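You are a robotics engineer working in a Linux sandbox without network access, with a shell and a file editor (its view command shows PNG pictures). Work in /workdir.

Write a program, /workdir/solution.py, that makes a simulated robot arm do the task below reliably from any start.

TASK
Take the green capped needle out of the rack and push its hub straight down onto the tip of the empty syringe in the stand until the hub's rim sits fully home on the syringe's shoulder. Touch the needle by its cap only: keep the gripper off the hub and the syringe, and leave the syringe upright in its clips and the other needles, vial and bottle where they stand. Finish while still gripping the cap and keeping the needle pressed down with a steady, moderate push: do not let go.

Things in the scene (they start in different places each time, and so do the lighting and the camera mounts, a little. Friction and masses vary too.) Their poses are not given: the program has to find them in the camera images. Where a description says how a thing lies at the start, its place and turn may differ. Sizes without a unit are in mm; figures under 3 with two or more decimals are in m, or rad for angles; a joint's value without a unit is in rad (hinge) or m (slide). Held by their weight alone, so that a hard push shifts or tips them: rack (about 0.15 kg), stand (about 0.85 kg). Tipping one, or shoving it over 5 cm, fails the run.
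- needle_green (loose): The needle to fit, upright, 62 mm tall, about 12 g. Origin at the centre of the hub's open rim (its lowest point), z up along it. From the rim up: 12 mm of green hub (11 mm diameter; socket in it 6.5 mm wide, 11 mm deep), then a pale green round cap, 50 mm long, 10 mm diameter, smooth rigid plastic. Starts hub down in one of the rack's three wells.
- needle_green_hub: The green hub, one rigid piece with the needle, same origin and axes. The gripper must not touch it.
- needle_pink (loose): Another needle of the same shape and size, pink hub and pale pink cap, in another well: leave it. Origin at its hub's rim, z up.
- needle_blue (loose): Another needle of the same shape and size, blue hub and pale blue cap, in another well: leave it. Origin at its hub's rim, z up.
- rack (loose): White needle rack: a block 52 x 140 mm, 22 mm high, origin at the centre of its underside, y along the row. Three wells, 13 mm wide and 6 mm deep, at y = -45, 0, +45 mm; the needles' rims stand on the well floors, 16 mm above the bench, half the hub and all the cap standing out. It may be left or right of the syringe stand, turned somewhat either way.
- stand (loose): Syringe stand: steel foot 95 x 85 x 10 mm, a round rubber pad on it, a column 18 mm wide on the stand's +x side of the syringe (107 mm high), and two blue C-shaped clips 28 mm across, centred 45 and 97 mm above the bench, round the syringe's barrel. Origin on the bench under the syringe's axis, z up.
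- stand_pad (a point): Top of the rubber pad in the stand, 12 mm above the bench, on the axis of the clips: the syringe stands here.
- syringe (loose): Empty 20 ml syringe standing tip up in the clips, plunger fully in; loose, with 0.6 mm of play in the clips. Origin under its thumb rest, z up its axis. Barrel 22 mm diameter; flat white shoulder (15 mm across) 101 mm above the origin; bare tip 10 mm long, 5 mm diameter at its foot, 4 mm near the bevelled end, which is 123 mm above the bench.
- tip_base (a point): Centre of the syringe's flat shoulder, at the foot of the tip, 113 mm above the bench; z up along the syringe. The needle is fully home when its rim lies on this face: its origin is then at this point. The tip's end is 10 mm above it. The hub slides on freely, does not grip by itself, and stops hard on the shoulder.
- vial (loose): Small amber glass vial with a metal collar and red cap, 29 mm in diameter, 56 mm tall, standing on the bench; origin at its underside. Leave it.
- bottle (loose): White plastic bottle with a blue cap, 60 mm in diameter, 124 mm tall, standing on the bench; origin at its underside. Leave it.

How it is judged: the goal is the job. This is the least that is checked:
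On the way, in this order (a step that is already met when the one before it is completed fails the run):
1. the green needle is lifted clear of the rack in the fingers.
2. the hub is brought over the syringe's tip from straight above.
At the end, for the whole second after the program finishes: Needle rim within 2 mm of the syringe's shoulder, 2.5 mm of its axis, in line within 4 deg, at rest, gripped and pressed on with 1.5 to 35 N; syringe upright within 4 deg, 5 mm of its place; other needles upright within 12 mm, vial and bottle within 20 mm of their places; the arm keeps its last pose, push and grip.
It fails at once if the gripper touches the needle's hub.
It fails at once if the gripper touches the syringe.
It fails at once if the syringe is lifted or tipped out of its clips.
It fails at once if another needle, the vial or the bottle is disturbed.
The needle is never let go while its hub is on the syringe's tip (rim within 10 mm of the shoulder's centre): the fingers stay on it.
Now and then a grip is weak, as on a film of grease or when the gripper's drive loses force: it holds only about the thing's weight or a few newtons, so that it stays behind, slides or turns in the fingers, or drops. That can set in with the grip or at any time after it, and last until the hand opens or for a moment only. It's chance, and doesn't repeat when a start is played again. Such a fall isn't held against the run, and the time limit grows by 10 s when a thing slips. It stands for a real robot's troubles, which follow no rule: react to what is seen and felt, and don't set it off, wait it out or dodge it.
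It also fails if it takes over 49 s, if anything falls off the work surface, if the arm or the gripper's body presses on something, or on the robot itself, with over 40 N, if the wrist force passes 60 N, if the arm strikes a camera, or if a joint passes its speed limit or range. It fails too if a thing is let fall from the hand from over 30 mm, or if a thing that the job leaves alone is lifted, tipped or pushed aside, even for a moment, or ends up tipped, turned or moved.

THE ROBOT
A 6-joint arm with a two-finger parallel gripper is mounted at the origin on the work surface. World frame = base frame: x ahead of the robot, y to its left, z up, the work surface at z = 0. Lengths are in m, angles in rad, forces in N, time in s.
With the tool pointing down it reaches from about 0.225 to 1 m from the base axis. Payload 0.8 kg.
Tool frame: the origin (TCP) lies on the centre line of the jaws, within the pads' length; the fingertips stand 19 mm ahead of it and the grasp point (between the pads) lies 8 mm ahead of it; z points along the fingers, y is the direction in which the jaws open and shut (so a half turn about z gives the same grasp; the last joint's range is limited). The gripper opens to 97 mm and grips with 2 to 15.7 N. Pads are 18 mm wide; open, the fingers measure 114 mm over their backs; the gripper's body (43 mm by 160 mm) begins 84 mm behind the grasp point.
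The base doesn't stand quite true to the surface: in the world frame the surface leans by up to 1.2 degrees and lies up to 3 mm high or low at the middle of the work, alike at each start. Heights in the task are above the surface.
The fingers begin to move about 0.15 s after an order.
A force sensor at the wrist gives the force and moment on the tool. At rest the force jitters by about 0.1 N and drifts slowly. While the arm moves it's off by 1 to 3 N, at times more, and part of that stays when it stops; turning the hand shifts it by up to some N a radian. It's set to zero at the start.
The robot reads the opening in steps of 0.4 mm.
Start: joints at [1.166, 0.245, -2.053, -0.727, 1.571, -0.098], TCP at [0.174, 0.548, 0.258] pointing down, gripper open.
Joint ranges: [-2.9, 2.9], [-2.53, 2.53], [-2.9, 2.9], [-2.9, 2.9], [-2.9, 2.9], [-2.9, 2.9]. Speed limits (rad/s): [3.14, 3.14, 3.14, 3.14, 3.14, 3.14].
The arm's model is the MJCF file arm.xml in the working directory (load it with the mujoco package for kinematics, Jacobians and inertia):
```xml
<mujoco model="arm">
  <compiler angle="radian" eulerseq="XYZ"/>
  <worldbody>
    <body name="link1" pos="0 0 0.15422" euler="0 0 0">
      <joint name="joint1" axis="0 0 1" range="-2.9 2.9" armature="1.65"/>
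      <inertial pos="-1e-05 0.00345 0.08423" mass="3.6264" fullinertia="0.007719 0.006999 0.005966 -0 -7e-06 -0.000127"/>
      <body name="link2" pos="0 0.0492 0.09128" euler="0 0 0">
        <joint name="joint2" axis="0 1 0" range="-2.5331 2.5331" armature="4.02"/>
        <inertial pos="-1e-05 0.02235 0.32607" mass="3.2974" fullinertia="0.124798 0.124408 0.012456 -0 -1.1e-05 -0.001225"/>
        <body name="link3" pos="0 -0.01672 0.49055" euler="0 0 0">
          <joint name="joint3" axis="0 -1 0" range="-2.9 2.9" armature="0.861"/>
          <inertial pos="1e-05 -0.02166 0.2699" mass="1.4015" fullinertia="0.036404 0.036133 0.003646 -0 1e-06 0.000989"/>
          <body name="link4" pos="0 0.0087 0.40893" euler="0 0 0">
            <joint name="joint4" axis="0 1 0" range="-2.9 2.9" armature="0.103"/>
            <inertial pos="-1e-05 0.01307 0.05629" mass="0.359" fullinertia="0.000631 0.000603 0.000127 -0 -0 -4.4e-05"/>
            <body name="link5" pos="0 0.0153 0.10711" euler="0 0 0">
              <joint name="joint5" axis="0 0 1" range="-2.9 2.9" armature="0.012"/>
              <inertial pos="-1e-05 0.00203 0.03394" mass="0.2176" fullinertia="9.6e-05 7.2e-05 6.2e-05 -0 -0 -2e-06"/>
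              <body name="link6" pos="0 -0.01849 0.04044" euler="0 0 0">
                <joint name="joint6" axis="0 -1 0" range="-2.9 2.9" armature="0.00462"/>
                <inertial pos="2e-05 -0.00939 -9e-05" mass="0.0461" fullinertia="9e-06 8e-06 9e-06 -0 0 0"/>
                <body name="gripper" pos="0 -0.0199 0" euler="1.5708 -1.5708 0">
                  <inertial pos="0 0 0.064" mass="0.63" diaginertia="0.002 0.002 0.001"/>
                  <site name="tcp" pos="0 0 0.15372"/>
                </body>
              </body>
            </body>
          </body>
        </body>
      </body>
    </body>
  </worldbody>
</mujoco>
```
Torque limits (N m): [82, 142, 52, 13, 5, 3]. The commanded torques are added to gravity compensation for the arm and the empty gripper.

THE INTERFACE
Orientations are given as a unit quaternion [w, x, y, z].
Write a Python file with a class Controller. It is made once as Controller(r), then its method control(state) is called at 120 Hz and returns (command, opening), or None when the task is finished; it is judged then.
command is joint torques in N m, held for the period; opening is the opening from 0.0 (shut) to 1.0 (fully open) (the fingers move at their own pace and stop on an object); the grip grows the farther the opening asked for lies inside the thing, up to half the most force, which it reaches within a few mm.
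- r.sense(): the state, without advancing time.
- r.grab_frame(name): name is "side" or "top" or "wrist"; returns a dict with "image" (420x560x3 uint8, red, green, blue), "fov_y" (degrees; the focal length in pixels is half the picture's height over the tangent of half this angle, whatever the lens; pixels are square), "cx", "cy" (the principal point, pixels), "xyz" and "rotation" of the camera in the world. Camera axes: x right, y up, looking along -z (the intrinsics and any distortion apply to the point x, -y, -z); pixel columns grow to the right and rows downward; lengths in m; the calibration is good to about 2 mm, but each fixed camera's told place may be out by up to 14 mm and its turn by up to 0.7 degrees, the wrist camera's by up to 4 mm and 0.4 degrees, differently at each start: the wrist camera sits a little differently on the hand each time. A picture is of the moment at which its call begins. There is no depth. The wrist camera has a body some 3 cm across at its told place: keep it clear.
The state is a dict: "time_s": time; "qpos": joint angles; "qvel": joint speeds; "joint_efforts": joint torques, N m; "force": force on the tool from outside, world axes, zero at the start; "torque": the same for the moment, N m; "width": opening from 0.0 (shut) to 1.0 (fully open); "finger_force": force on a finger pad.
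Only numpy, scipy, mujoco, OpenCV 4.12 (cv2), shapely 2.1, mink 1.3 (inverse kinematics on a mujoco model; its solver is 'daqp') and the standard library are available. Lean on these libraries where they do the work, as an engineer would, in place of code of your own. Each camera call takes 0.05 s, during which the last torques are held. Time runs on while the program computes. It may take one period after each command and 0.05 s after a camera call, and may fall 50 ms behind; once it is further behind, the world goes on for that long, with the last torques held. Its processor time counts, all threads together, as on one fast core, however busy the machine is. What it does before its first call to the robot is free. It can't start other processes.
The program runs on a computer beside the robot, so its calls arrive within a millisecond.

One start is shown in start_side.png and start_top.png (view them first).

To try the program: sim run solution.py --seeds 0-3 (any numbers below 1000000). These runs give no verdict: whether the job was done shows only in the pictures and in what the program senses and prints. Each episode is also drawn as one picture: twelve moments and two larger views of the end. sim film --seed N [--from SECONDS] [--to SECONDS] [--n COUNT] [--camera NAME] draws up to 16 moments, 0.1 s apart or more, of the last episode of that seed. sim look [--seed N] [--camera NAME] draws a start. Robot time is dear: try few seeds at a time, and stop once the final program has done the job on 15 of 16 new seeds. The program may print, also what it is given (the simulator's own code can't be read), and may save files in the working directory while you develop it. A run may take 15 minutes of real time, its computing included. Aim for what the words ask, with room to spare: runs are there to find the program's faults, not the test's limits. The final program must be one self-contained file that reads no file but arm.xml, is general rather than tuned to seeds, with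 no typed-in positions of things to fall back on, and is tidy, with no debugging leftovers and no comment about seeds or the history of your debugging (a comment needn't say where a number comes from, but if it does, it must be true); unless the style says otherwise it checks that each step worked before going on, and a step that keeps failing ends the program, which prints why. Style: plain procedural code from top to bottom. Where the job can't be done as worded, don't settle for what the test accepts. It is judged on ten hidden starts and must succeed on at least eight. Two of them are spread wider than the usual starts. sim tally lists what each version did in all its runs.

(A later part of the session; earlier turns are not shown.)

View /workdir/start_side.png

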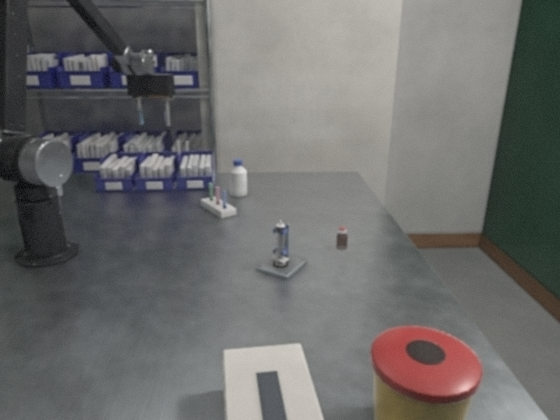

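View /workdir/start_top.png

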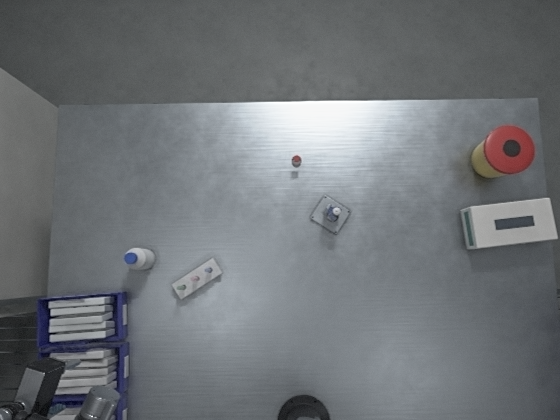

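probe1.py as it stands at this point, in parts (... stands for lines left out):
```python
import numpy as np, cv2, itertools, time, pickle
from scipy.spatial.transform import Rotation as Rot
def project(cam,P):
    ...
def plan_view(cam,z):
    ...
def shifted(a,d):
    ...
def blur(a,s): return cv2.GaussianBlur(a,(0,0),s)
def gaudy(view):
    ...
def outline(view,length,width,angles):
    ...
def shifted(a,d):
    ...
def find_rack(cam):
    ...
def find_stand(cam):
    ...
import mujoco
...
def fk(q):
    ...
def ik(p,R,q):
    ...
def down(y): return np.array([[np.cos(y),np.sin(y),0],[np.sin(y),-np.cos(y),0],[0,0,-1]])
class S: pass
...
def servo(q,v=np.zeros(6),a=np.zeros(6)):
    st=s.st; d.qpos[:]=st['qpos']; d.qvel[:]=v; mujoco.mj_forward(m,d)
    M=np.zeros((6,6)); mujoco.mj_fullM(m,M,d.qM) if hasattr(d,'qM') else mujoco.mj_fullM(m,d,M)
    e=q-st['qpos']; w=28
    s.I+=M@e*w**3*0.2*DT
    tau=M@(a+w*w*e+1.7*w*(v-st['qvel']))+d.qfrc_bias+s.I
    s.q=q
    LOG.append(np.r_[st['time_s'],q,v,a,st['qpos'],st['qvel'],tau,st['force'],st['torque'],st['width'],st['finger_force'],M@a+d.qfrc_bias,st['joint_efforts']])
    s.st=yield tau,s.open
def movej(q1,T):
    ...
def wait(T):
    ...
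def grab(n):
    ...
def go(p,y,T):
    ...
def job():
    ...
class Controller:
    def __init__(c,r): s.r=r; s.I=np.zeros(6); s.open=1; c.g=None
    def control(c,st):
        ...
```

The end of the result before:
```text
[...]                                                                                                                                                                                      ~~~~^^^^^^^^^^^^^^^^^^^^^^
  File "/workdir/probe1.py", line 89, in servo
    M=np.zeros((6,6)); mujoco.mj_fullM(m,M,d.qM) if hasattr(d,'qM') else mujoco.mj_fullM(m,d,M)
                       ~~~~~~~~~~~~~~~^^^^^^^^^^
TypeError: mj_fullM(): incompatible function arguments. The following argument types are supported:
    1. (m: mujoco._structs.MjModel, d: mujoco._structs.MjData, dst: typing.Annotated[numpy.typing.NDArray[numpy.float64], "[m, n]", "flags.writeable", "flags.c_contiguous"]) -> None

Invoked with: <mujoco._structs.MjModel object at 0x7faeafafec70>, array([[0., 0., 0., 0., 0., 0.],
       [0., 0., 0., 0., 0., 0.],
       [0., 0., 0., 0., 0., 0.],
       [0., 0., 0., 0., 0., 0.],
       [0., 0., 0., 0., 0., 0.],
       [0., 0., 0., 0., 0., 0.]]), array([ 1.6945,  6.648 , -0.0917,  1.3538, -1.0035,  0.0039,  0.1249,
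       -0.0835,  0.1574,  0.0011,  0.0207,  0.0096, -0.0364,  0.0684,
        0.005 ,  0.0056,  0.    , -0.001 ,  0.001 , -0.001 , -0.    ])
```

```bash
cd /workdir; sed -i "s/mujoco.mj_fullM(m,M,d.qM) if hasattr(d,'qM') else //" probe1.py; sim run probe1.py --seeds 0; python - <<'E'
import pickle,numpy as np,cv2
np.set_printoptions(precision=3,suppress=True,linewidth=200)
FR,L=pickle.load(open('d/p1.pkl','rb'))
I=[f['image'][...,::-1] for f in FR[1:]]; I+=[I[0]*0]*2
cv2.imwrite('m.png',np.vstack([np.hstack(I[k:k+3]) for k in range(0,12,3)]))
for l in L[::20]: print(round(l[0],2),(l[1:7]-l[19:25])*1e3,l[31:37]-l[45:51],l[37:40],l[43:45])
E
```

View /workdir/m.png

```text
seed 0: ran (19.74 s, 0.16 s of it while the program computed)
  peaks (forces smoothed over 0.04 s; joint_speed as a share of its limit): {'wrist_N': 1.07, 'joint_speed': 0.96}
  printed:
    (np.float32(3.3714383), np.float64(0.5690000000000004), np.float64(0.18000000000000071), np.float64(0.916297857297023), 1) (np.float32(4.361628), np.float64(0.5600000000000003), np.float64(-0.11099999999999954))
seed 0 drawn, picture: /workdir/pics/film_3_0.png
1 run
0.21 [0. 0. 0. 0. 0. 0.] [-0.209  0.768  0.011  0.02  -0.003 -0.001] [-0.058 -0.004  0.078] [0.999 0.   ]
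0.38 [-2.295  0.046 -0.128 -0.173 -0.092  0.005] [-5.86   0.993 -0.24  -0.016 -0.1    0.003] [-1.734  1.334  1.371] [0.999 0.   ]
0.54 [-1.252  0.218 -0.834 -1.105 -0.111 -0.016] [-6.993  2.357 -1.771 -0.091 -0.121  0.002] [-1.656  0.652 -2.316] [0.999 0.   ]
0.71 [-0.946  0.559 -2.349 -3.133 -0.12  -0.094] [-8.596  5.653 -4.38  -0.322 -0.147  0.003] [-2.83   0.232  1.169] [0.999 0.   ]
0.88 [-0.808  1.077 -0.936 -6.279 -0.07  -0.19 ] [-9.913 10.584 -3.741 -1.006 -0.169  0.003] [ 0.071 -0.019 -1.801] [0.999 0.   ]
1.04 [-0.578  0.524 -0.197 -2.25  -0.04  -0.295] [-10.863  10.817  -3.805  -0.814  -0.186   0.002] [2.496 1.788 1.03 ] [0.999 0.   ]
1.21 [-0.14   0.07   0.016 -0.387  0.015 -0.412] [-10.264   9.452  -3.72   -0.86   -0.173  -0.001] [ 4.365  1.927 -1.008] [0.999 0.   ]
1.38 [ 0.169  0.019 -0.012 -0.015  0.065 -0.534] [-9.643  9.773 -3.694 -0.861 -0.161 -0.003] [ 1.859  0.973 -2.24 ] [0.999 0.   ]
1.54 [ 0.555  0.005  0.037 -0.024  0.098 -0.617] [-8.408  9.594 -3.472 -0.873 -0.14  -0.007] [ 1.044 -0.784 -0.195] [0.999 0.   ]
1.71 [ 0.837  0.014  0.012  0.043  0.103 -0.691] [-6.675 10.092 -3.721 -0.844 -0.111 -0.011] [ 2.385 -2.304 -0.341] [0.999 0.   ]
1.88 [ 0.878  0.091  0.019 -0.012  0.052 -0.704] [-5.353 10.991 -3.719 -0.816 -0.091 -0.014] [ 1.643 -2.518 -0.115] [0.999 0.   ]
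2.04 [ 0.722  0.118 -0.022 -0.105 -0.03  -0.702] [-4.136 11.441 -3.72  -0.839 -0.067 -0.018] [ 1.717 -1.816 -0.347] [0.999 0.   ]
2.21 [ 0.686  0.116 -0.02  -0.095 -0.025 -0.702] [-3.174 11.153 -3.834 -0.833 -0.053 -0.02 ] [ 1.515 -1.634 -0.301] [0.999 0.   ]
2.38 [ 0.706 -0.148 -0.012 -0.099 -0.021 -0.701] [-1.994  9.992 -3.895 -0.855 -0.033 -0.024] [ 1.694 -1.878 -0.436] [0.999 0.   ]
2.59 [ 0.697 -0.023 -0.036 -0.074 -0.029 -0.693] [-0.757 11.181 -3.771 -0.891 -0.014 -0.027] [ 1.286 -1.976  0.372] [0.999 0.   ]
2.76 [ 0.698  0.185 -0.    -0.777 -0.021 -0.706] [ 0.24  12.595 -4.151 -0.959  0.001 -0.031] [ 2.637 -0.724 -0.77 ] [0.999 0.   ]
2.92 [ 0.714  0.153 -0.124 -0.788 -0.02  -0.707] [ 1.461 12.202 -4.077 -1.018  0.022 -0.035] [ 2.989 -2.248 -0.494] [0.999 0.   ]
3.09 [ 0.715 -0.027  0.036  0.307 -0.024 -0.698] [ 3.022 11.428 -3.658 -0.963  0.046 -0.038] [ 1.793 -0.822 -0.373] [0.999 0.   ]
3.26 [ 0.703 -0.267  0.22   1.031 -0.039 -0.703] [ 3.849  9.968 -3.594 -0.849  0.06  -0.041] [ 1.723 -2.08   0.031] [0.999 0.   ]
3.42 [ 0.706 -0.301  0.227  1.041 -0.035 -0.705] [ 5.406  9.092 -3.287 -0.786  0.082 -0.045] [ 1.589 -2.249 -0.004] [0.999 0.   ]
3.59 [ 0.09  -0.293  0.224  1.048 -0.022 -0.698] [ 4.735  7.733 -3.119 -0.707  0.073 -0.047] [ 1.374 -1.984 -0.045] [0.999 0.   ]
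3.81 [-0.021 -0.284  0.226  1.053 -0.017 -8.332] [ 4.261  6.522 -3.004 -0.623  0.065 -0.148] [ 1.336 -2.162 -0.311] [0.999 0.   ]
3.98 [ -0.019  -0.293   0.232   1.041  -0.015 -45.448] [ 4.654  6.39  -2.748 -0.552  0.064 -0.426] [ 1.246 -2.061 -0.15 ] [0.999 0.   ]
4.14 [ -0.025  -0.283   0.216   1.041  -0.017 -41.462] [ 4.78   4.908 -2.509 -0.494  0.069 -0.582] [ 1.577 -3.12  -0.653] [0.999 0.   ]
4.31 [ -0.01   -0.288   0.214   1.049  -0.017 -24.68 ] [ 4.596  3.335 -2.275 -0.429  0.068 -0.641] [ 1.263 -0.505 -0.633] [0.999 0.   ]
4.47 [-0.021 -0.279  0.221  1.044 -0.014 -1.822] [ 4.381  2.804 -2.054 -0.34   0.064 -0.58 ] [ 1.139  0.95  -1.009] [0.999 0.   ]
4.64 [-0.017 -0.298  0.223  1.033 -0.017 20.74 ] [ 5.017  1.271 -2.068 -0.291  0.075 -0.423] [ 0.822  0.114 -0.272] [0.999 0.   ]
4.81 [-0.01  -0.3    0.222  1.051 -0.019 32.714] [ 4.618  0.507 -1.671 -0.22   0.068 -0.258] [-0.477 -0.322 -0.253] [0.999 0.   ]
4.97 [-0.012 -0.29   0.204  1.04  -0.009 31.574] [ 4.317 -0.129 -1.463 -0.138  0.06  -0.13 ] [-0.279 -0.022 -0.315] [0.999 0.   ]
5.14 [-0.021 -0.291  0.211  1.047 -0.008 31.573] [ 4.777 -1.457 -1.412 -0.08   0.07  -0.   ] [-0.308  0.064 -0.222] [0.999 0.   ]
5.31 [ 0.    -0.285  0.217  1.041 -0.    31.568] [ 4.506 -3.092 -1.078 -0.004  0.064  0.131] [-0.316  0.025 -0.249] [0.999 0.   ]
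5.52 [-0.016 -0.299  0.215  1.052 -0.003 36.668] [ 4.558 -3.662 -1.076  0.082  0.067  0.288] [-0.322 -0.282  0.27 ] [0.999 0.   ]
5.69 [-0.021 -0.292  0.213  1.04  -0.023 25.647] [ 4.34  -4.304 -0.839  0.143  0.064  0.379] [0.244 0.034 0.892] [0.999 0.   ]
5.86 [-0.018 -0.293  0.226  1.042 -0.018 22.636] [ 4.192 -6.691 -0.363  0.194  0.059  0.492] [ 0.509 -0.65   0.009] [0.999 0.   ]
6.02 [-0.023 -0.304  0.21   1.041 -0.015 23.16 ] [ 4.441 -6.424 -0.286  0.29   0.066  0.601] [0.878 0.205 1.135] [0.999 0.   ]
6.19 [-0.018 -0.298  0.21   1.037 -0.006 19.838] [ 4.509 -8.118 -0.191  0.346  0.063  0.68 ] [ 1.022 -2.123  0.495] [0.999 0.   ]
6.36 [-0.02  -0.29   0.223  1.039 -0.02  11.736] [ 4.401 -9.201  0.247  0.403  0.062  0.707] [ 1.305 -2.463  0.063] [0.999 0.   ]
6.52 [-0.036 -0.295  0.21   1.044 -0.026  1.414] [ 4.141 -9.743  0.314  0.486  0.061  0.683] [ 0.18  -4.523 -0.237] [0.999 0.   ]
6.69 [-0.018 -0.295  0.216  1.05  -0.026 -9.266] [  4.18  -11.256   0.365   0.549   0.054   0.609] [ 3.12  -3.394  0.698] [0.999 0.   ]
6.86 [ -0.022   0.038   0.226   1.052  -0.032 -18.435] [ 3.908 -9.917  0.554  0.647  0.055  0.499] [ 0.694 -4.189  1.106] [0.999 0.   ]
7.02 [ -0.025   0.203   0.215   1.045  -0.011 -23.975] [ 4.077 -9.885  0.79   0.756  0.053  0.375] [-0.164 -4.472 -0.066] [0.999 0.   ]
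7.19 [ -0.014   0.222   0.228   1.044  -0.02  -24.146] [ 4.065 -8.163  0.954  0.837  0.053  0.268] [-0.39  -3.574  0.556] [0.999 0.   ]
7.36 [ -0.033   0.217   0.217   1.046  -0.03  -19.547] [ 3.984 -7.571  0.912  0.956  0.05   0.189] [-0.218 -3.862 -0.235] [0.999 0.   ]
7.52 [ -0.023   0.212   0.232  -0.405  -0.021 -19.545] [ 3.987 -7.     1.11   0.831  0.05   0.109] [-0.156 -3.684 -0.206] [0.999 0.   ]
7.69 [ -0.015   0.214   0.209  -0.583  -0.022 -19.532] [ 4.163 -6.18   1.35   0.799  0.056  0.028] [ 0.115 -3.562 -0.126] [0.999 0.   ]
7.91 [ -0.015  -0.147   0.372  -0.044  -0.027 -25.456] [ 3.859 -9.774  2.151  0.792  0.048 -0.132] [-0.166 -3.768 -0.161] [0.999 0.   ]
8.07 [ -0.008  -0.562   1.568   1.855  -0.02  -55.244] [  4.2   -10.494   3.958   0.853   0.055  -0.428] [-0.293 -2.752 -0.507] [0.999 0.   ]
8.24 [ -0.009  -0.192   0.464   0.773  -0.016 -43.48 ] [  4.354 -11.37    3.65    0.914   0.054  -0.579] [ 0.411 -3.674  0.414] [0.999 0.   ]
8.41 [ -0.011  -0.088   0.114   0.246  -0.026 -24.879] [  4.294 -11.401   3.705   0.919   0.053  -0.64 ] [ 0.759 -3.944  0.461] [0.999 0.   ]
8.57 [-0.016  0.002  0.     0.063 -0.029 -2.552] [  4.192 -11.792   3.666   0.907   0.053  -0.585] [ 1.778 -3.391 -1.55 ] [0.999 0.   ]
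8.74 [-0.025  0.049 -0.066 -0.218 -0.028 19.825] [  4.175 -10.998   3.539   0.863   0.052  -0.432] [ 2.755 -2.177  0.414] [0.999 0.   ]
8.91 [-0.023  0.1   -0.042 -0.312 -0.019 32.52 ] [  3.926 -10.403   3.774   0.835   0.045  -0.263] [ 1.427 -2.434  0.036] [0.999 0.   ]
9.07 [-0.006  0.067 -0.032 -0.325 -0.018 31.536] [ 3.9   -9.723  3.734  0.814  0.048 -0.136] [ 1.416 -2.201 -0.041] [0.999 0.   ]
9.24 [-0.013  0.065 -0.044 -0.331 -0.03  31.538] [  3.631 -10.3     3.81    0.78    0.043  -0.007] [ 1.317 -2.182 -0.093] [0.999 0.   ]
9.41 [-0.027  0.074 -0.038 -0.339 -0.013 31.544] [ 3.607 -9.404  3.404  0.783  0.041  0.123] [ 1.334 -2.098 -0.026] [0.999 0.   ]
9.62 [ 0.543  1.369  0.337 -0.222  0.027 37.349] [5.089 2.466 3.8   0.91  0.072 0.283] [ 2.461 -2.579  0.433] [0.999 0.   ]
9.79 [ 0.615  2.91   0.619 -1.362  0.059 22.535] [ 5.998 10.616  3.941  0.813  0.089  0.339] [ 0.642 -2.174  0.157] [0.798 0.   ]
9.96 [ 0.51   0.78   0.246 -0.475  0.037 14.281] [ 6.966 11.037  3.924  0.826  0.107  0.395] [-0.098 -2.463 -1.457] [0.544 0.   ]
10.12 [ 0.356  0.24   0.158 -0.12   0.002 10.644] [ 6.994 10.998  4.032  0.841  0.111  0.436] [ 2.181 -1.68  -1.547] [0.362 0.   ]
10.29 [ 0.197  0.062  0.028 -0.003 -0.052  5.045] [ 6.882 11.481  3.978  0.831  0.103  0.44 ] [ 1.459 -3.28   0.661] [0.35 0.  ]
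10.46 [-0.039 -0.003 -0.011  0.    -0.077 -2.914] [ 6.679 10.499  4.046  0.824  0.098  0.402] [ 1.891 -1.88  -1.495] [0.35 0.  ]
10.62 [ -0.333  -0.068  -0.093  -0.061  -0.092 -10.363] [ 5.954 10.862  3.868  0.829  0.085  0.335] [ 2.53  -3.443  0.131] [0.35 0.  ]
10.79 [ -0.485  -0.127  -0.174  -0.004  -0.089 -14.366] [ 4.766 10.579  3.594  0.845  0.064  0.262] [-0.156 -3.682  0.385] [0.35 0.  ]
10.96 [ -0.424  -0.109  -0.148   0.11   -0.035 -13.105] [5.081 9.932 3.723 0.856 0.069 0.208] [ 1.333 -2.804 -0.219] [0.35 0.  ]
11.12 [ -0.394  -0.113  -0.147   0.116  -0.02  -13.09 ] [3.843 9.709 3.443 0.888 0.049 0.154] [ 1.258 -2.992 -0.188] [0.35 0.  ]
11.29 [ -0.426  -0.098  -0.14    0.1    -0.024 -13.095] [3.064 9.369 3.331 0.886 0.034 0.101] [ 1.149 -2.945 -0.298] [0.35 0.  ]
11.51 [ -0.427   0.209  -0.734  -2.237  -0.036 -13.082] [ 2.289 10.477  1.668  0.323  0.02   0.047] [ 1.103 -3.03  -0.595] [0.35 0.  ]
11.68 [ -0.415   0.151  -5.829 -16.096  -0.015 -13.085] [ 1.712 11.991 -4.346 -1.073  0.008 -0.007] [ 1.176 -3.955  1.234] [0.35 0.  ]
11.84 [ -0.411   0.24   -2.046  -5.605  -0.027 -13.08 ] [ 0.725 12.687 -3.6   -0.988 -0.006 -0.06 ] [ 0.799 -3.888  0.34 ] [0.35 0.  ]
12.01 [ -0.404  -0.009  -0.345  -0.629  -0.027 -13.077] [-0.179 10.952 -3.567 -0.939 -0.023 -0.114] [ 1.062 -3.732 -1.288] [0.35 0.  ]
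12.18 [ -0.412  -0.257   0.042   0.829  -0.038 -13.084] [-0.638 11.405 -3.727 -0.818 -0.031 -0.168] [ 1.385 -3.012 -0.495] [0.35 0.  ]
12.34 [ -0.418  -0.234   0.086   0.973  -0.025 -13.085] [-1.191  9.408 -3.594 -0.774 -0.043 -0.22 ] [ 1.368 -2.891 -0.122] [0.35 0.  ]
12.51 [ -0.42   -0.227   0.086   0.973  -0.022 -13.099] [-2.421  9.041 -3.614 -0.677 -0.061 -0.274] [ 1.322 -2.701 -0.106] [0.35 0.  ]
12.72 [-0.427 -0.213  0.09   0.965 -0.009  1.379] [-2.986  7.976 -3.366 -0.641 -0.07  -0.237] [ 1.289 -2.702  0.111] [0.35 0.  ]
12.89 [ -0.426  -0.234   0.078   0.966  -0.035 -11.057] [-4.058  7.384 -3.203 -0.597 -0.09  -0.355] [ 0.954 -3.136 -0.093] [0.35 0.  ]
13.06 [ -0.416  -0.231   0.082   0.962  -0.029 -29.52 ] [-4.434  6.654 -3.382 -0.461 -0.096 -0.534] [ 1.637 -2.181  0.599] [0.35 0.  ]
13.22 [ -0.414  -0.232   0.09    0.97   -0.032 -29.733] [-5.186  5.265 -3.211 -0.433 -0.113 -0.644] [ 1.214 -2.051  0.053] [0.35 0.  ]
13.39 [  0.047  -0.227   0.088   0.968  -0.038 -11.289] [-4.283  5.236 -2.931 -0.368 -0.096 -0.624] [ 2.132 -1.097 -0.148] [0.35 0.  ]
13.56 [ 0.13  -0.224  0.086  0.974 -0.014 13.931] [-4.66   4.605 -3.008 -0.25  -0.104 -0.488] [ 0.421 -0.189 -0.293] [0.35 0.  ]
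13.72 [ 0.126 -0.219  0.086  0.95  -0.012 31.717] [-4.327  3.328 -2.877 -0.214 -0.098 -0.306] [-0.047  0.092 -0.164] [0.35 0.  ]
13.89 [ 0.12  -0.227  0.089  0.968 -0.02  32.799] [-3.996  2.908 -2.784 -0.131 -0.092 -0.17 ] [ 0.726  0.053 -0.133] [0.35 0.  ]
14.06 [ 0.138 -0.216  0.099  0.965 -0.009 32.823] [-3.806  1.743 -2.779 -0.071 -0.09  -0.034] [0.645 0.025 0.053] [0.35 0.  ]
14.22 [ 0.119 -0.22   0.092  0.962 -0.017 32.821] [-3.638  1.341 -2.672  0.019 -0.084  0.101] [0.688 0.153 0.017] [0.35 0.  ]
14.44 [ 0.125 -0.213  0.081  0.963 -0.018 37.088] [-3.38  -0.067 -2.571  0.079 -0.081  0.274] [ 0.691  0.102 -0.176] [0.35 0.  ]
14.61 [ 0.128 -0.225  0.086  0.962 -0.014 27.112] [-2.905 -0.998 -2.507  0.154 -0.075  0.349] [ 0.78  -0.654  0.307] [0.35 0.  ]
14.78 [ 0.124 -0.232  0.1    0.951 -0.013 22.704] [-3.099 -2.106 -2.303  0.213 -0.079  0.462] [ 1.276 -0.662  1.411] [0.35 0.  ]
14.94 [ 0.131 -0.228  0.085  0.968 -0.033 24.179] [-2.727 -2.231 -2.309  0.303 -0.072  0.58 ] [ 0.314 -1.572 -0.012] [0.35 0.  ]
15.11 [ 0.136 -0.229  0.097  0.968 -0.017 22.185] [-2.537 -3.431 -2.083  0.346 -0.067  0.673] [ 0.875 -0.465  1.177] [0.35 0.  ]
15.28 [ 0.119 -0.222  0.095  0.977 -0.026 15.307] [-1.915 -3.836 -2.201  0.452 -0.059  0.721] [ 1.739 -2.476 -0.57 ] [0.35 0.  ]
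15.44 [ 0.145 -0.229  0.098  0.966 -0.019  5.093] [-1.809 -4.934 -2.061  0.511 -0.056  0.712] [ 1.71  -3.554  0.82 ] [0.35 0.  ]
15.61 [ 0.134 -0.229  0.083  0.976 -0.02  -6.317] [-1.716 -5.961 -2.163  0.592 -0.057  0.65 ] [ 1.496 -4.21   0.326] [0.35 0.  ]
15.78 [  0.122  -0.237   0.103   0.973  -0.034 -16.339] [-1.944 -6.462 -2.016  0.655 -0.061  0.546] [-0.194 -3.279 -0.029] [0.35 0.  ]
15.94 [  0.129  -0.231   0.094   0.967  -0.018 -23.372] [-1.048 -7.057 -1.761  0.732 -0.048  0.42 ] [-0.991 -3.312 -0.299] [0.35 0.  ]
16.11 [  0.129  -0.228   0.099   0.97   -0.023 -25.58 ] [-1.171 -8.572 -1.926  0.798 -0.051  0.301] [-1.419 -3.606  0.375] [0.35 0.  ]
16.27 [  0.123  -0.227   0.095   0.97   -0.009 -21.104] [-0.744 -9.004 -1.691  0.876 -0.043  0.22 ] [-1.575 -3.6    0.268] [0.35 0.  ]
16.44 [  0.136  -0.228   0.078   0.971  -0.016 -20.36 ] [-0.166 -9.884 -1.56   0.952 -0.035  0.129] [-1.69  -3.7    0.133] [0.35 0.  ]
16.61 [  0.132  -0.22    0.082   0.773  -0.025 -20.363] [  0.025 -10.658  -1.442   0.876  -0.034   0.045] [-1.385 -3.561  0.108] [0.35 0.  ]
16.82 [  0.138  -0.226   0.094  -0.676  -0.022 -20.973] [  0.498 -12.003  -1.235   0.774  -0.027  -0.053] [-1.616 -3.553  0.155] [0.35 0.  ]
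16.99 [  0.123   0.214   0.062  -0.652  -0.011 -52.815] [  0.589 -10.132  -1.268   0.759  -0.023  -0.372] [-1.313 -3.995  0.285] [0.309 0.   ]
17.16 [  0.135   0.202   0.092  -0.676  -0.027 -47.182] [ 0.583 -9.282 -1.106  0.697 -0.026 -0.546] [-1.496 -2.61   1.069] [0.071 0.   ]
17.32 [  0.126   0.21    0.089  -0.681  -0.023 -31.517] [ 1.344 -8.742 -1.066  0.637 -0.014 -0.644] [-1.321 -3.364 -0.108] [0.004 0.   ]
17.49 [  0.134   0.205   0.097  -0.667  -0.034 -10.577] [ 1.096 -8.546 -0.95   0.569 -0.018 -0.627] [ 1.12  -3.022 -1.327] [0.004 0.   ]
17.66 [ 0.138  0.203  0.081 -0.675 -0.022 13.558] [ 1.513 -7.871 -0.76   0.495 -0.01  -0.495] [ 0.303 -1.815  0.291] [0.004 0.   ]
17.82 [ 0.138  0.203  0.094 -0.673 -0.02  31.181] [ 1.68  -6.07  -0.85   0.484 -0.007 -0.314] [ 1.72  -2.857  0.223] [0.004 0.   ]
17.99 [ 0.125  0.204  0.091 -0.665 -0.024 32.596] [ 2.163 -6.289 -0.782  0.42  -0.002 -0.177] [ 1.53  -2.705  0.017] [0.004 0.   ]
18.16 [ 0.127  0.207  0.094 -0.693 -0.028 32.579] [ 1.86  -5.758 -0.712  0.349 -0.005 -0.042] [ 1.479 -2.792  0.052] [0.004 0.   ]
18.32 [ 0.125  0.212  0.094 -0.677 -0.02  32.581] [ 2.262 -4.203 -0.797  0.317  0.001  0.091] [ 1.519 -2.839 -0.036] [0.004 0.   ]
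```

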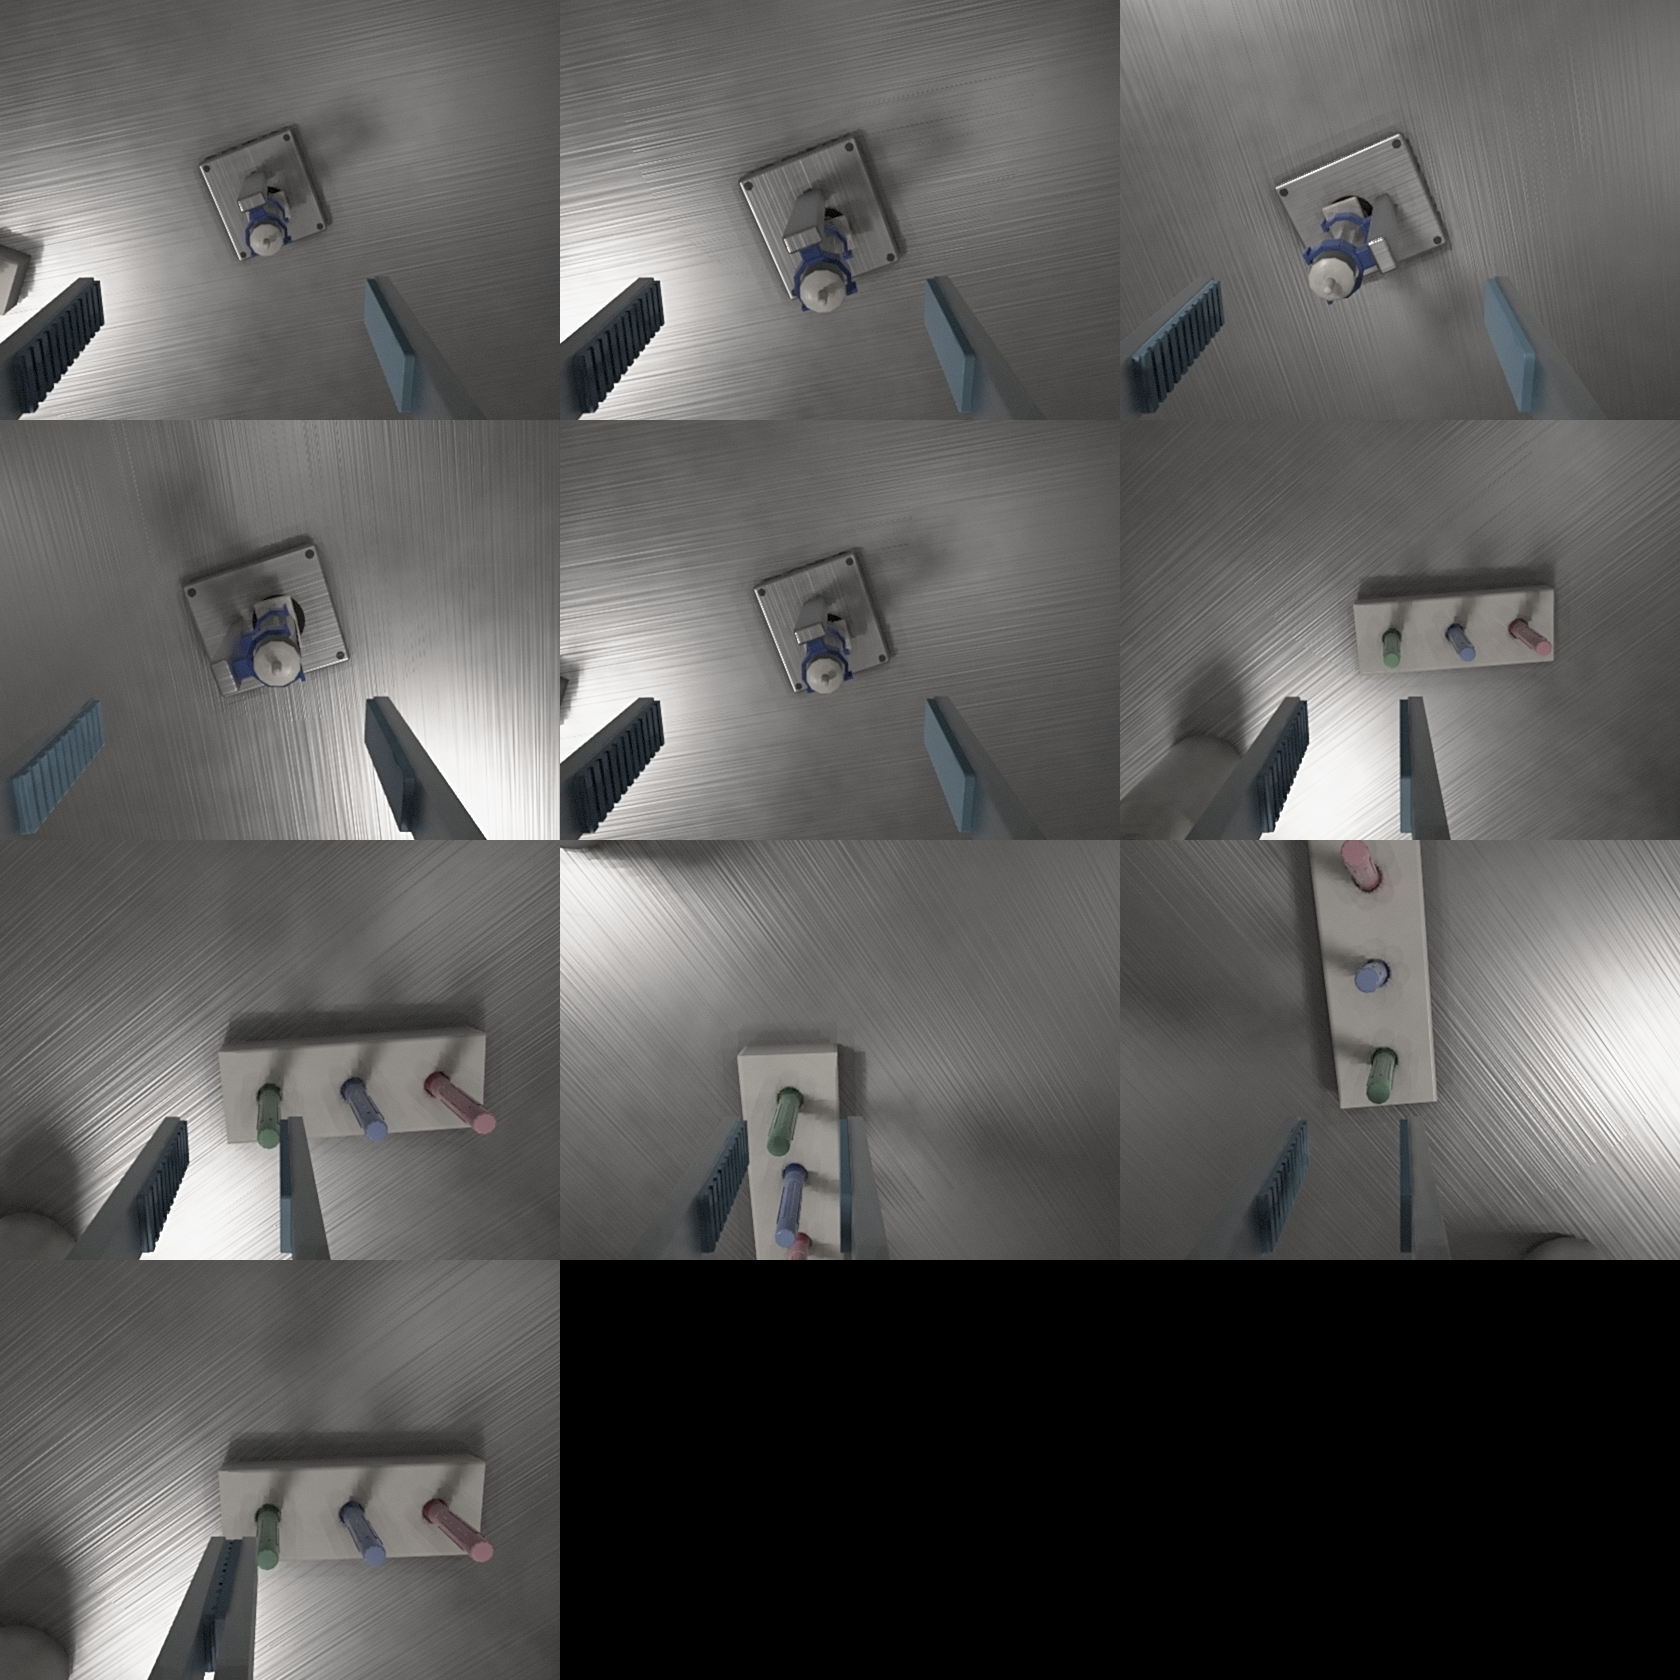

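```bash
cd /workdir; python - <<'E'
import pickle,numpy as np,cv2
np.set_printoptions(precision=3,suppress=True,linewidth=200)
FR,L=pickle.load(open('d/p1.pkl','rb'))
def cr(i,x,y): return cv2.resize(FR[i]['image'][y-50:y+50,x-50:x+50,::-1],None,fx=6,fy=6,interpolation=cv2.INTER_CUBIC)
cv2.imwrite('m.png',cv2.convertScaleAbs(np.vstack([np.hstack([cr(2,262,280),cr(3,215,268),cr(4,275,235)]),np.hstack([cr(7,268,275),cr(8,225,280),cr(10,268,275)])]),alpha=1.3))
v=L[:,25:31]; tau=L[:,31:37]; ff=L[:,45:51]
acc=np.gradient(v,L[:,0],axis=0)
for j in range(6):
    k=np.abs(v[:,j])>0.05
    if k.sum()<10: continue
    A=np.c_[np.sign(v[k,j]),v[k,j],np.ones(k.sum())]
    x=np.linalg.lstsq(A,(tau-ff)[k,j],rcond=None)[0]; print(j,x,np.std(A@x-(tau-ff)[k,j]))
print(np.std(v[-30:],0),np.std(L[-30:,19:25],0)*1e3,np.unique(np.round(np.diff(L[:,0]),4)))
k=(L[:,0]>3.7)&(L[:,0]<5)
print(np.c_[L[k,0],L[k,12],v[k,5],tau[k,5],L[k,56]][::3])
E
```

View /workdir/m.png

```text
0 [ 4.839  3.703 -0.076] 0.2508069994480522
1 [10.285  6.345  0.06 ] 0.5344846315143886
2 [ 3.681  1.759 -0.012] 0.1842562329523636
3 [ 0.86   0.274 -0.01 ] 0.047735649519016994
5 [ 0.23   0.181 -0.001] 0.009632823265252898
[0.001 0.002 0.002 0.001 0.002 0.001] [0.006 0.007 0.006 0.008 0.005 0.007] [0.008 0.008 0.058 0.058]
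[[ 3.708 -0.     0.001 -0.049 -0.065]
 [ 3.733 -0.016 -0.    -0.06  -0.061]
 [ 3.758 -0.06  -0.    -0.083 -0.091]
 [ 3.783 -0.129  0.001 -0.119 -0.116]
 [ 3.808 -0.219 -0.001 -0.17  -0.143]
 [ 3.833 -0.327  0.001 -0.241 -0.218]
 [ 3.858 -0.449 -0.075 -0.31  -0.262]
 [ 3.883 -0.582 -0.28  -0.346 -0.27 ]
 [ 3.908 -0.723 -0.482 -0.378 -0.277]
 [ 3.933 -0.87  -0.676 -0.409 -0.288]
 [ 3.958 -1.02  -0.854 -0.44  -0.304]
 [ 3.983 -1.17  -1.027 -0.468 -0.283]
 [ 4.008 -1.318 -1.189 -0.495 -0.302]
 [ 4.033 -1.462 -1.344 -0.52  -0.309]
 [ 4.058 -1.601 -1.486 -0.543 -0.305]
 [ 4.083 -1.731 -1.619 -0.565 -0.324]
 [ 4.108 -1.852 -1.747 -0.582 -0.316]
 [ 4.133 -1.962 -1.848 -0.601 -0.321]
 [ 4.158 -2.06  -1.949 -0.614 -0.316]
 [ 4.183 -2.145 -2.037 -0.624 -0.326]
 [ 4.208 -2.215 -2.109 -0.633 -0.317]
 [ 4.233 -2.271 -2.165 -0.64  -0.318]
 [ 4.258 -2.311 -2.207 -0.644 -0.334]
 [ 4.283 -2.336 -2.238 -0.644 -0.335]
 [ 4.308 -2.344 -2.251 -0.641 -0.325]
 [ 4.333 -2.336 -2.253 -0.635 -0.321]
 [ 4.358 -2.311 -2.235 -0.627 -0.319]
 [ 4.383 -2.271 -2.2   -0.617 -0.341]
 [ 4.408 -2.215 -2.152 -0.604 -0.29 ]
 [ 4.433 -2.145 -2.092 -0.588 -0.319]
 [ 4.458 -2.06  -2.012 -0.571 -0.302]
 [ 4.483 -1.962 -1.925 -0.55  -0.309]
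 [ 4.508 -1.852 -1.828 -0.527 -0.3  ]
 [ 4.533 -1.731 -1.714 -0.503 -0.258]
 [ 4.558 -1.601 -1.59  -0.479 -0.288]
 [ 4.583 -1.462 -1.461 -0.452 -0.278]
 [ 4.608 -1.318 -1.324 -0.425 -0.269]
 [ 4.633 -1.17  -1.179 -0.399 -0.264]
 [ 4.658 -1.02  -1.034 -0.371 -0.261]
 [ 4.683 -0.87  -0.888 -0.344 -0.249]
 [ 4.708 -0.723 -0.744 -0.318 -0.244]
 [ 4.733 -0.582 -0.599 -0.294 -0.255]
 [ 4.758 -0.449 -0.46  -0.272 -0.231]
 [ 4.783 -0.327 -0.333 -0.252 -0.235]
 [ 4.808 -0.219 -0.215 -0.235 -0.234]
 [ 4.833 -0.129 -0.116 -0.221 -0.229]
 [ 4.858 -0.06  -0.029 -0.213 -0.197]
 [ 4.883 -0.016 -0.    -0.198 -0.213]
 [ 4.908 -0.    -0.    -0.182 -0.193]
 [ 4.933  0.    -0.003 -0.162 -0.172]
 [ 4.958  0.    -0.001 -0.143 -0.159]
 [ 4.983  0.    -0.003 -0.123 -0.117]]
```

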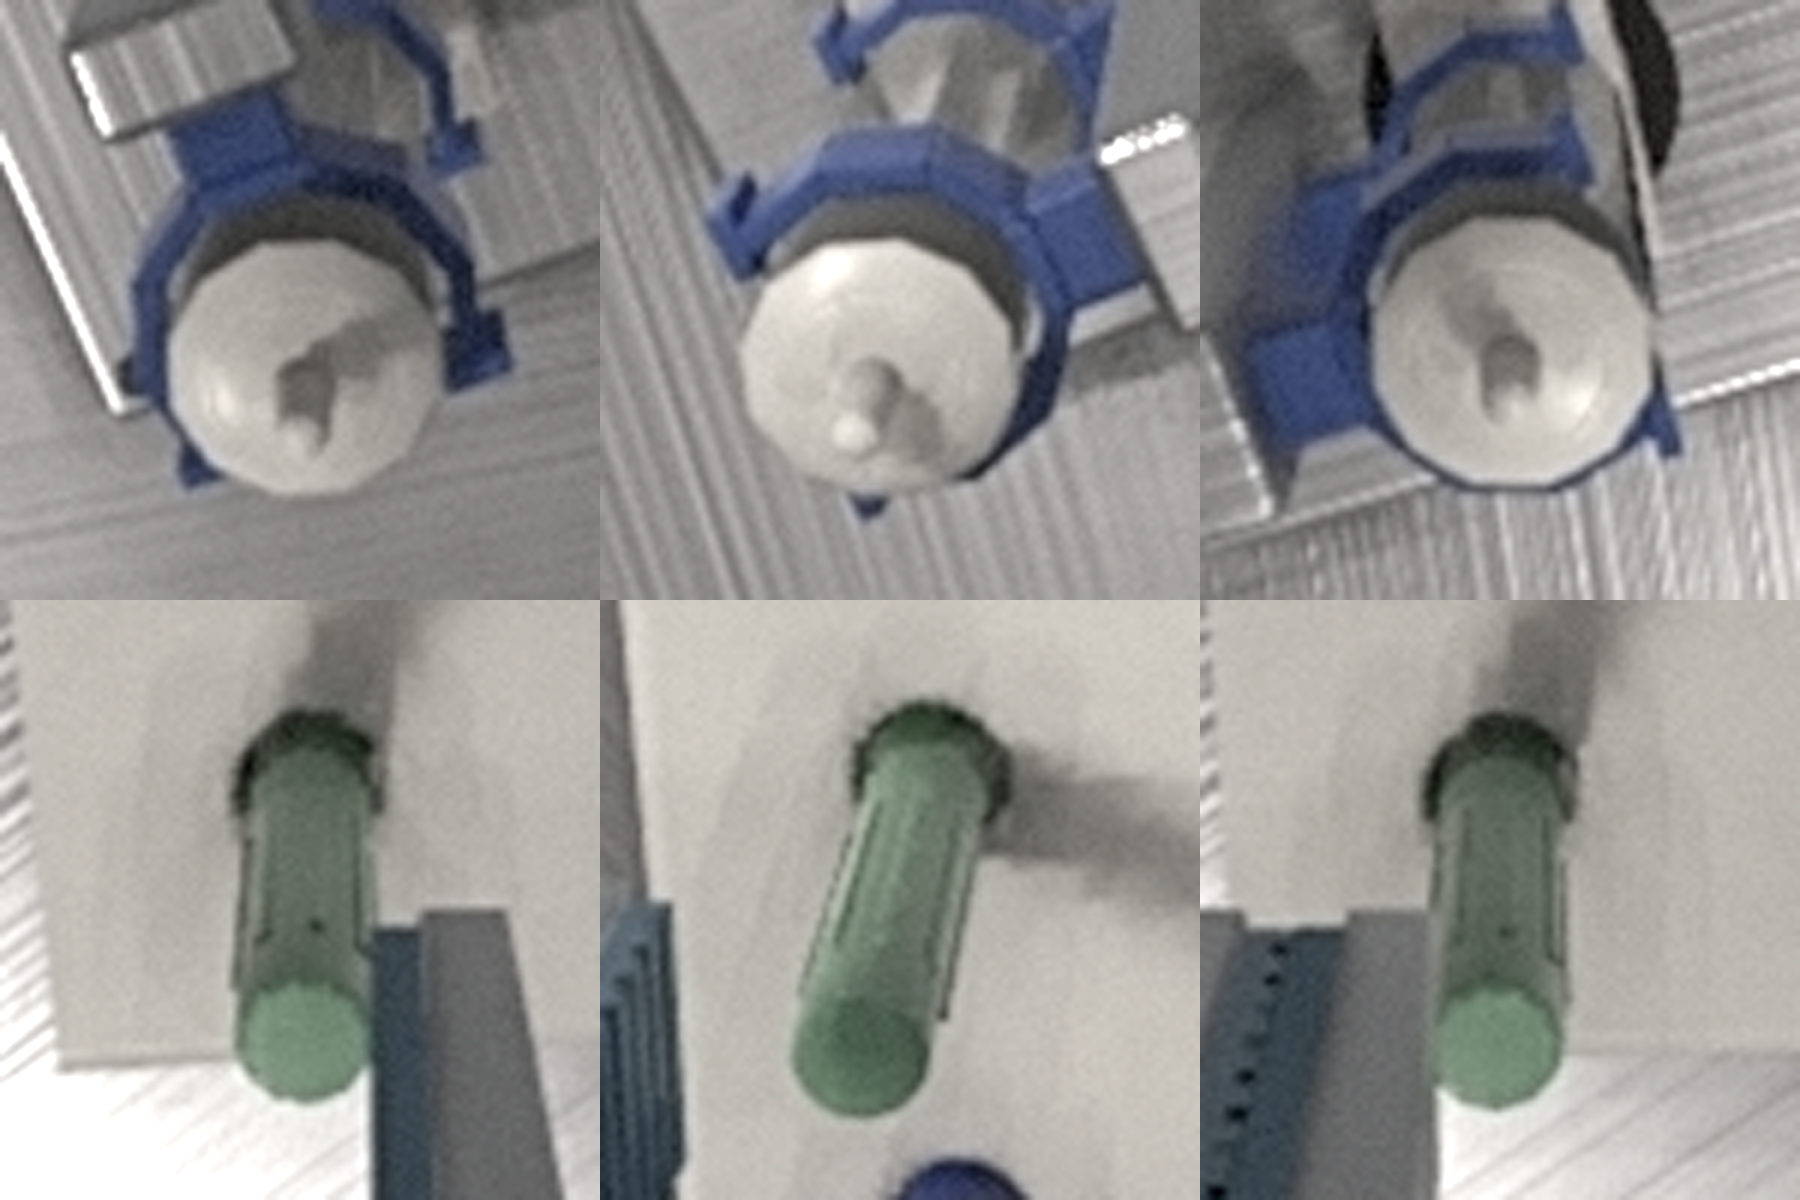

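```bash
cd /workdir; python - <<'E'
import pickle,numpy as np,cv2
import probe1 as P
np.set_printoptions(precision=4,suppress=True,linewidth=200)
FR,L=pickle.load(open('d/p1.pkl','rb'))
for f in FR[1:]:
    p,R,_=P.fk(f['q']); print(R.T@(f['p']-p)*1e3,P.Rot.from_matrix(R.T@f['R']).as_rotvec())
tau=L[:,31:37]; v=L[:,25:31]; ef=L[:,51:57]
k=np.where((np.abs(v[:-5,1])>0.03))[0]; k=k[k>6]
for j in (0,1,2):
  k=np.where((np.abs(v[:-5,j])>0.03))[0]; k=k[k>6]
  A=np.c_[tuple(np.diff(tau[:,j])[k-l] for l in range(-1,5))]
  print(j,np.linalg.lstsq(A,np.diff(ef[:,j])[k],rcond=None)[0])
  A=np.c_[tuple(np.diff(tau[:,j])[k-l] for l in range(-1,5))]
k=(L[:,0]>2.5)&(L[:,0]<3.6); print(np.c_[L[k,0],L[k,37:40],v[k,1:4]][::2])
k=(L[:,0]>0.2)&(L[:,0]<2.0)
dq=np.diff(L[:,19])/np.diff(L[:,0])
for s in (-1,0,1,2): 
    i=np.where(k)[0]; print(s,np.std(dq[i]-(v[i+s,0]+v[i+s+1,0])/2))
E
```

```text
[  67.8009   18.5247 -133.1926] [2.0844 2.0844 0.2704]
[  67.8008   18.5258 -133.1793] [2.0844 2.0844 0.2704]
[  67.7931   18.5276 -133.1809] [2.0844 2.0844 0.2704]
[  67.7935   18.523  -133.1815] [2.0844 2.0843 0.2704]
[  67.7989   18.5248 -133.1851] [2.0844 2.0844 0.2704]
[  67.7963   18.5281 -133.1815] [2.0844 2.0844 0.2704]
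[  67.8005   18.5246 -133.181 ] [2.0844 2.0844 0.2704]
[  67.8024   18.5265 -133.1887] [2.0844 2.0844 0.2704]
[  67.8023   18.517  -133.1884] [2.0844 2.0844 0.2704]
[  67.7994   18.5275 -133.1761] [2.0844 2.0844 0.2704]
0 [ 0.0028  0.0042  0.8647  0.0421  0.004  -0.0218]
1 [0.0072 0.0111 0.9359 0.031  0.0159 0.0018]
2 [-0.0199 -0.0356  0.8689 -0.0092 -0.0454 -0.0351]
[[ 2.5083  1.4336 -1.8589 -0.2894  0.0158 -0.009  -0.0236]
 [ 2.525   1.3784 -2.0022  0.0661  0.0305 -0.0196 -0.0575]
 [ 2.5417  0.9575 -1.9373  0.1546  0.0492 -0.0296 -0.0738]
 [ 2.5583  1.6535 -1.8209  0.4873  0.064  -0.0382 -0.1034]
 [ 2.575   1.4276 -2.0514  0.4286  0.0834 -0.0429 -0.13  ]
 [ 2.5917  1.2857 -1.976   0.3715  0.1015 -0.0548 -0.1528]
 [ 2.6083  1.5841 -2.1857  0.0511  0.1226 -0.0629 -0.1881]
 [ 2.625   1.8632 -2.3319  0.3766  0.1441 -0.0762 -0.2212]
 [ 2.6417  1.7131 -2.0681  0.12    0.1659 -0.0869 -0.2459]
 [ 2.6583  1.756  -1.9949  0.3988  0.1867 -0.0974 -0.2796]
 [ 2.675   1.8078 -1.6473  0.018   0.2063 -0.1033 -0.3096]
 [ 2.6917  1.0598 -2.0695  0.196   0.2287 -0.1173 -0.3386]
 [ 2.7083  1.2963 -1.3796 -0.6241  0.2478 -0.1258 -0.3662]
 [ 2.725   2.0965 -1.3227 -1.1417  0.269  -0.1348 -0.3922]
 [ 2.7417  1.9921 -0.9432 -1.1398  0.2798 -0.1394 -0.4162]
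 [ 2.7583  2.6372 -0.7239 -0.7701  0.2924 -0.1455 -0.4406]
 [ 2.775   2.4452 -1.3912 -1.2903  0.3055 -0.1537 -0.4595]
 [ 2.7917  2.035  -1.6408 -0.8025  0.3143 -0.1629 -0.4683]
 [ 2.8083  1.872  -2.1652 -0.3686  0.326  -0.1613 -0.4878]
 [ 2.825   1.3461 -1.4721  0.3738  0.3284 -0.1661 -0.4948]
 [ 2.8417  1.4658 -2.3377  0.2192  0.3351 -0.1703 -0.5049]
 [ 2.8583  1.5264 -2.6933  0.2455  0.3329 -0.1695 -0.5081]
 [ 2.875   2.0182 -2.7688 -0.0937  0.3371 -0.1707 -0.5031]
 [ 2.8917  1.6324 -3.2418  0.4467  0.3317 -0.1668 -0.4997]
 [ 2.9083  2.236  -2.7059 -0.5082  0.3259 -0.1639 -0.4925]
 [ 2.925   2.9892 -2.2483 -0.4945  0.3187 -0.16   -0.4797]
 [ 2.9417  2.7198 -1.2667 -0.442   0.3101 -0.1601 -0.4684]
 [ 2.9583  1.245  -1.8973  0.3463  0.2996 -0.1507 -0.4498]
 [ 2.975   2.0433 -2.2069 -0.2737  0.282  -0.1446 -0.4306]
 [ 2.9917  1.3285 -3.2713 -0.2326  0.266  -0.1385 -0.4029]
 [ 3.0083  0.2589 -3.3269 -0.3051  0.249  -0.1303 -0.3791]
 [ 3.025   1.3984 -3.1103  0.7502  0.2334 -0.1226 -0.3497]
 [ 3.0417  1.4632 -1.9374  0.2836  0.2115 -0.1079 -0.3202]
 [ 3.0583  2.0831 -1.9187  0.3032  0.1909 -0.0949 -0.2912]
 [ 3.075   1.9882 -1.1973  0.0401  0.1737 -0.0872 -0.2577]
 [ 3.0917  1.7934 -0.8219 -0.3732  0.1481 -0.0784 -0.2212]
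 [ 3.1083  2.2747 -1.2135 -0.5811  0.1269 -0.0634 -0.1987]
 [ 3.125   1.7136 -1.8697 -0.8715  0.1074 -0.0534 -0.1643]
 [ 3.1417  1.5526 -2.2876 -0.535   0.0857 -0.0424 -0.1301]
 [ 3.1583  1.2699 -2.2912 -0.9872  0.0645 -0.0308 -0.1009]
 [ 3.175   1.4538 -2.2892 -0.8822  0.0503 -0.027  -0.0733]
 [ 3.1917  1.4746 -2.5338 -0.4194  0.0343 -0.0139 -0.0504]
 [ 3.2083  1.46   -2.3995 -0.4196  0.0195 -0.0111 -0.0305]
 [ 3.225   1.5845 -2.4681 -0.1888  0.0102 -0.005  -0.0135]
 [ 3.2417  1.4658 -2.1813 -0.1603  0.0049 -0.0005 -0.0033]
 [ 3.2583  1.7233 -2.0801  0.0307  0.0014  0.0002  0.001 ]
 [ 3.275   1.5824 -2.0975 -0.0971 -0.0004 -0.0021  0.0016]
 [ 3.2917  1.478  -2.1371 -0.0561 -0.0013 -0.0005  0.0006]
 [ 3.3083  1.6995 -2.2503 -0.1208 -0.0016 -0.0011 -0.0008]
 [ 3.325   1.5922 -2.2689 -0.0601  0.0029 -0.0019 -0.0003]
 [ 3.3417  1.6148 -2.2795  0.0148 -0.001   0.0019 -0.0003]
 [ 3.3583  1.5257 -2.2694 -0.0175  0.0008 -0.0002 -0.0032]
 [ 3.375   1.4241 -2.3036 -0.0681 -0.      0.0002 -0.0021]
 [ 3.3917  1.628  -2.2041  0.1168 -0.0005  0.0015  0.0003]
 [ 3.4083  1.4262 -2.3316 -0.0179 -0.0025 -0.0019 -0.0004]
 [ 3.425   1.5887 -2.2494 -0.0038 -0.0003 -0.0018  0.0018]
 [ 3.4417  1.5977 -2.1449 -0.0232 -0.0028 -0.0016  0.0008]
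 [ 3.4583  1.4677 -2.198   0.1757 -0.0017  0.0015 -0.0004]
 [ 3.475   1.6315 -2.1556 -0.0166 -0.0012 -0.0003 -0.0015]
 [ 3.4917  1.4784 -1.9529 -0.0006 -0.0011  0.0006 -0.0006]
 [ 3.5083  1.6464 -2.1222 -0.1767  0.0004 -0.0009  0.003 ]
 [ 3.525   1.6834 -2.081  -0.2049  0.0001 -0.0017 -0.0006]
 [ 3.5417  1.5438 -2.1759 -0.1564 -0.0022 -0.0004  0.0005]
 [ 3.5583  1.5043 -2.286   0.0008 -0.0006  0.0029 -0.0009]
 [ 3.575   1.4317 -2.0678 -0.0659  0.0016 -0.0005  0.0014]
 [ 3.5917  1.3741 -1.9839 -0.045   0.0012 -0.0009 -0.0001]]
-1 0.01701620931614798
0 0.005716373688015761
1 0.01655905721801211
2 0.03175613865122788
```

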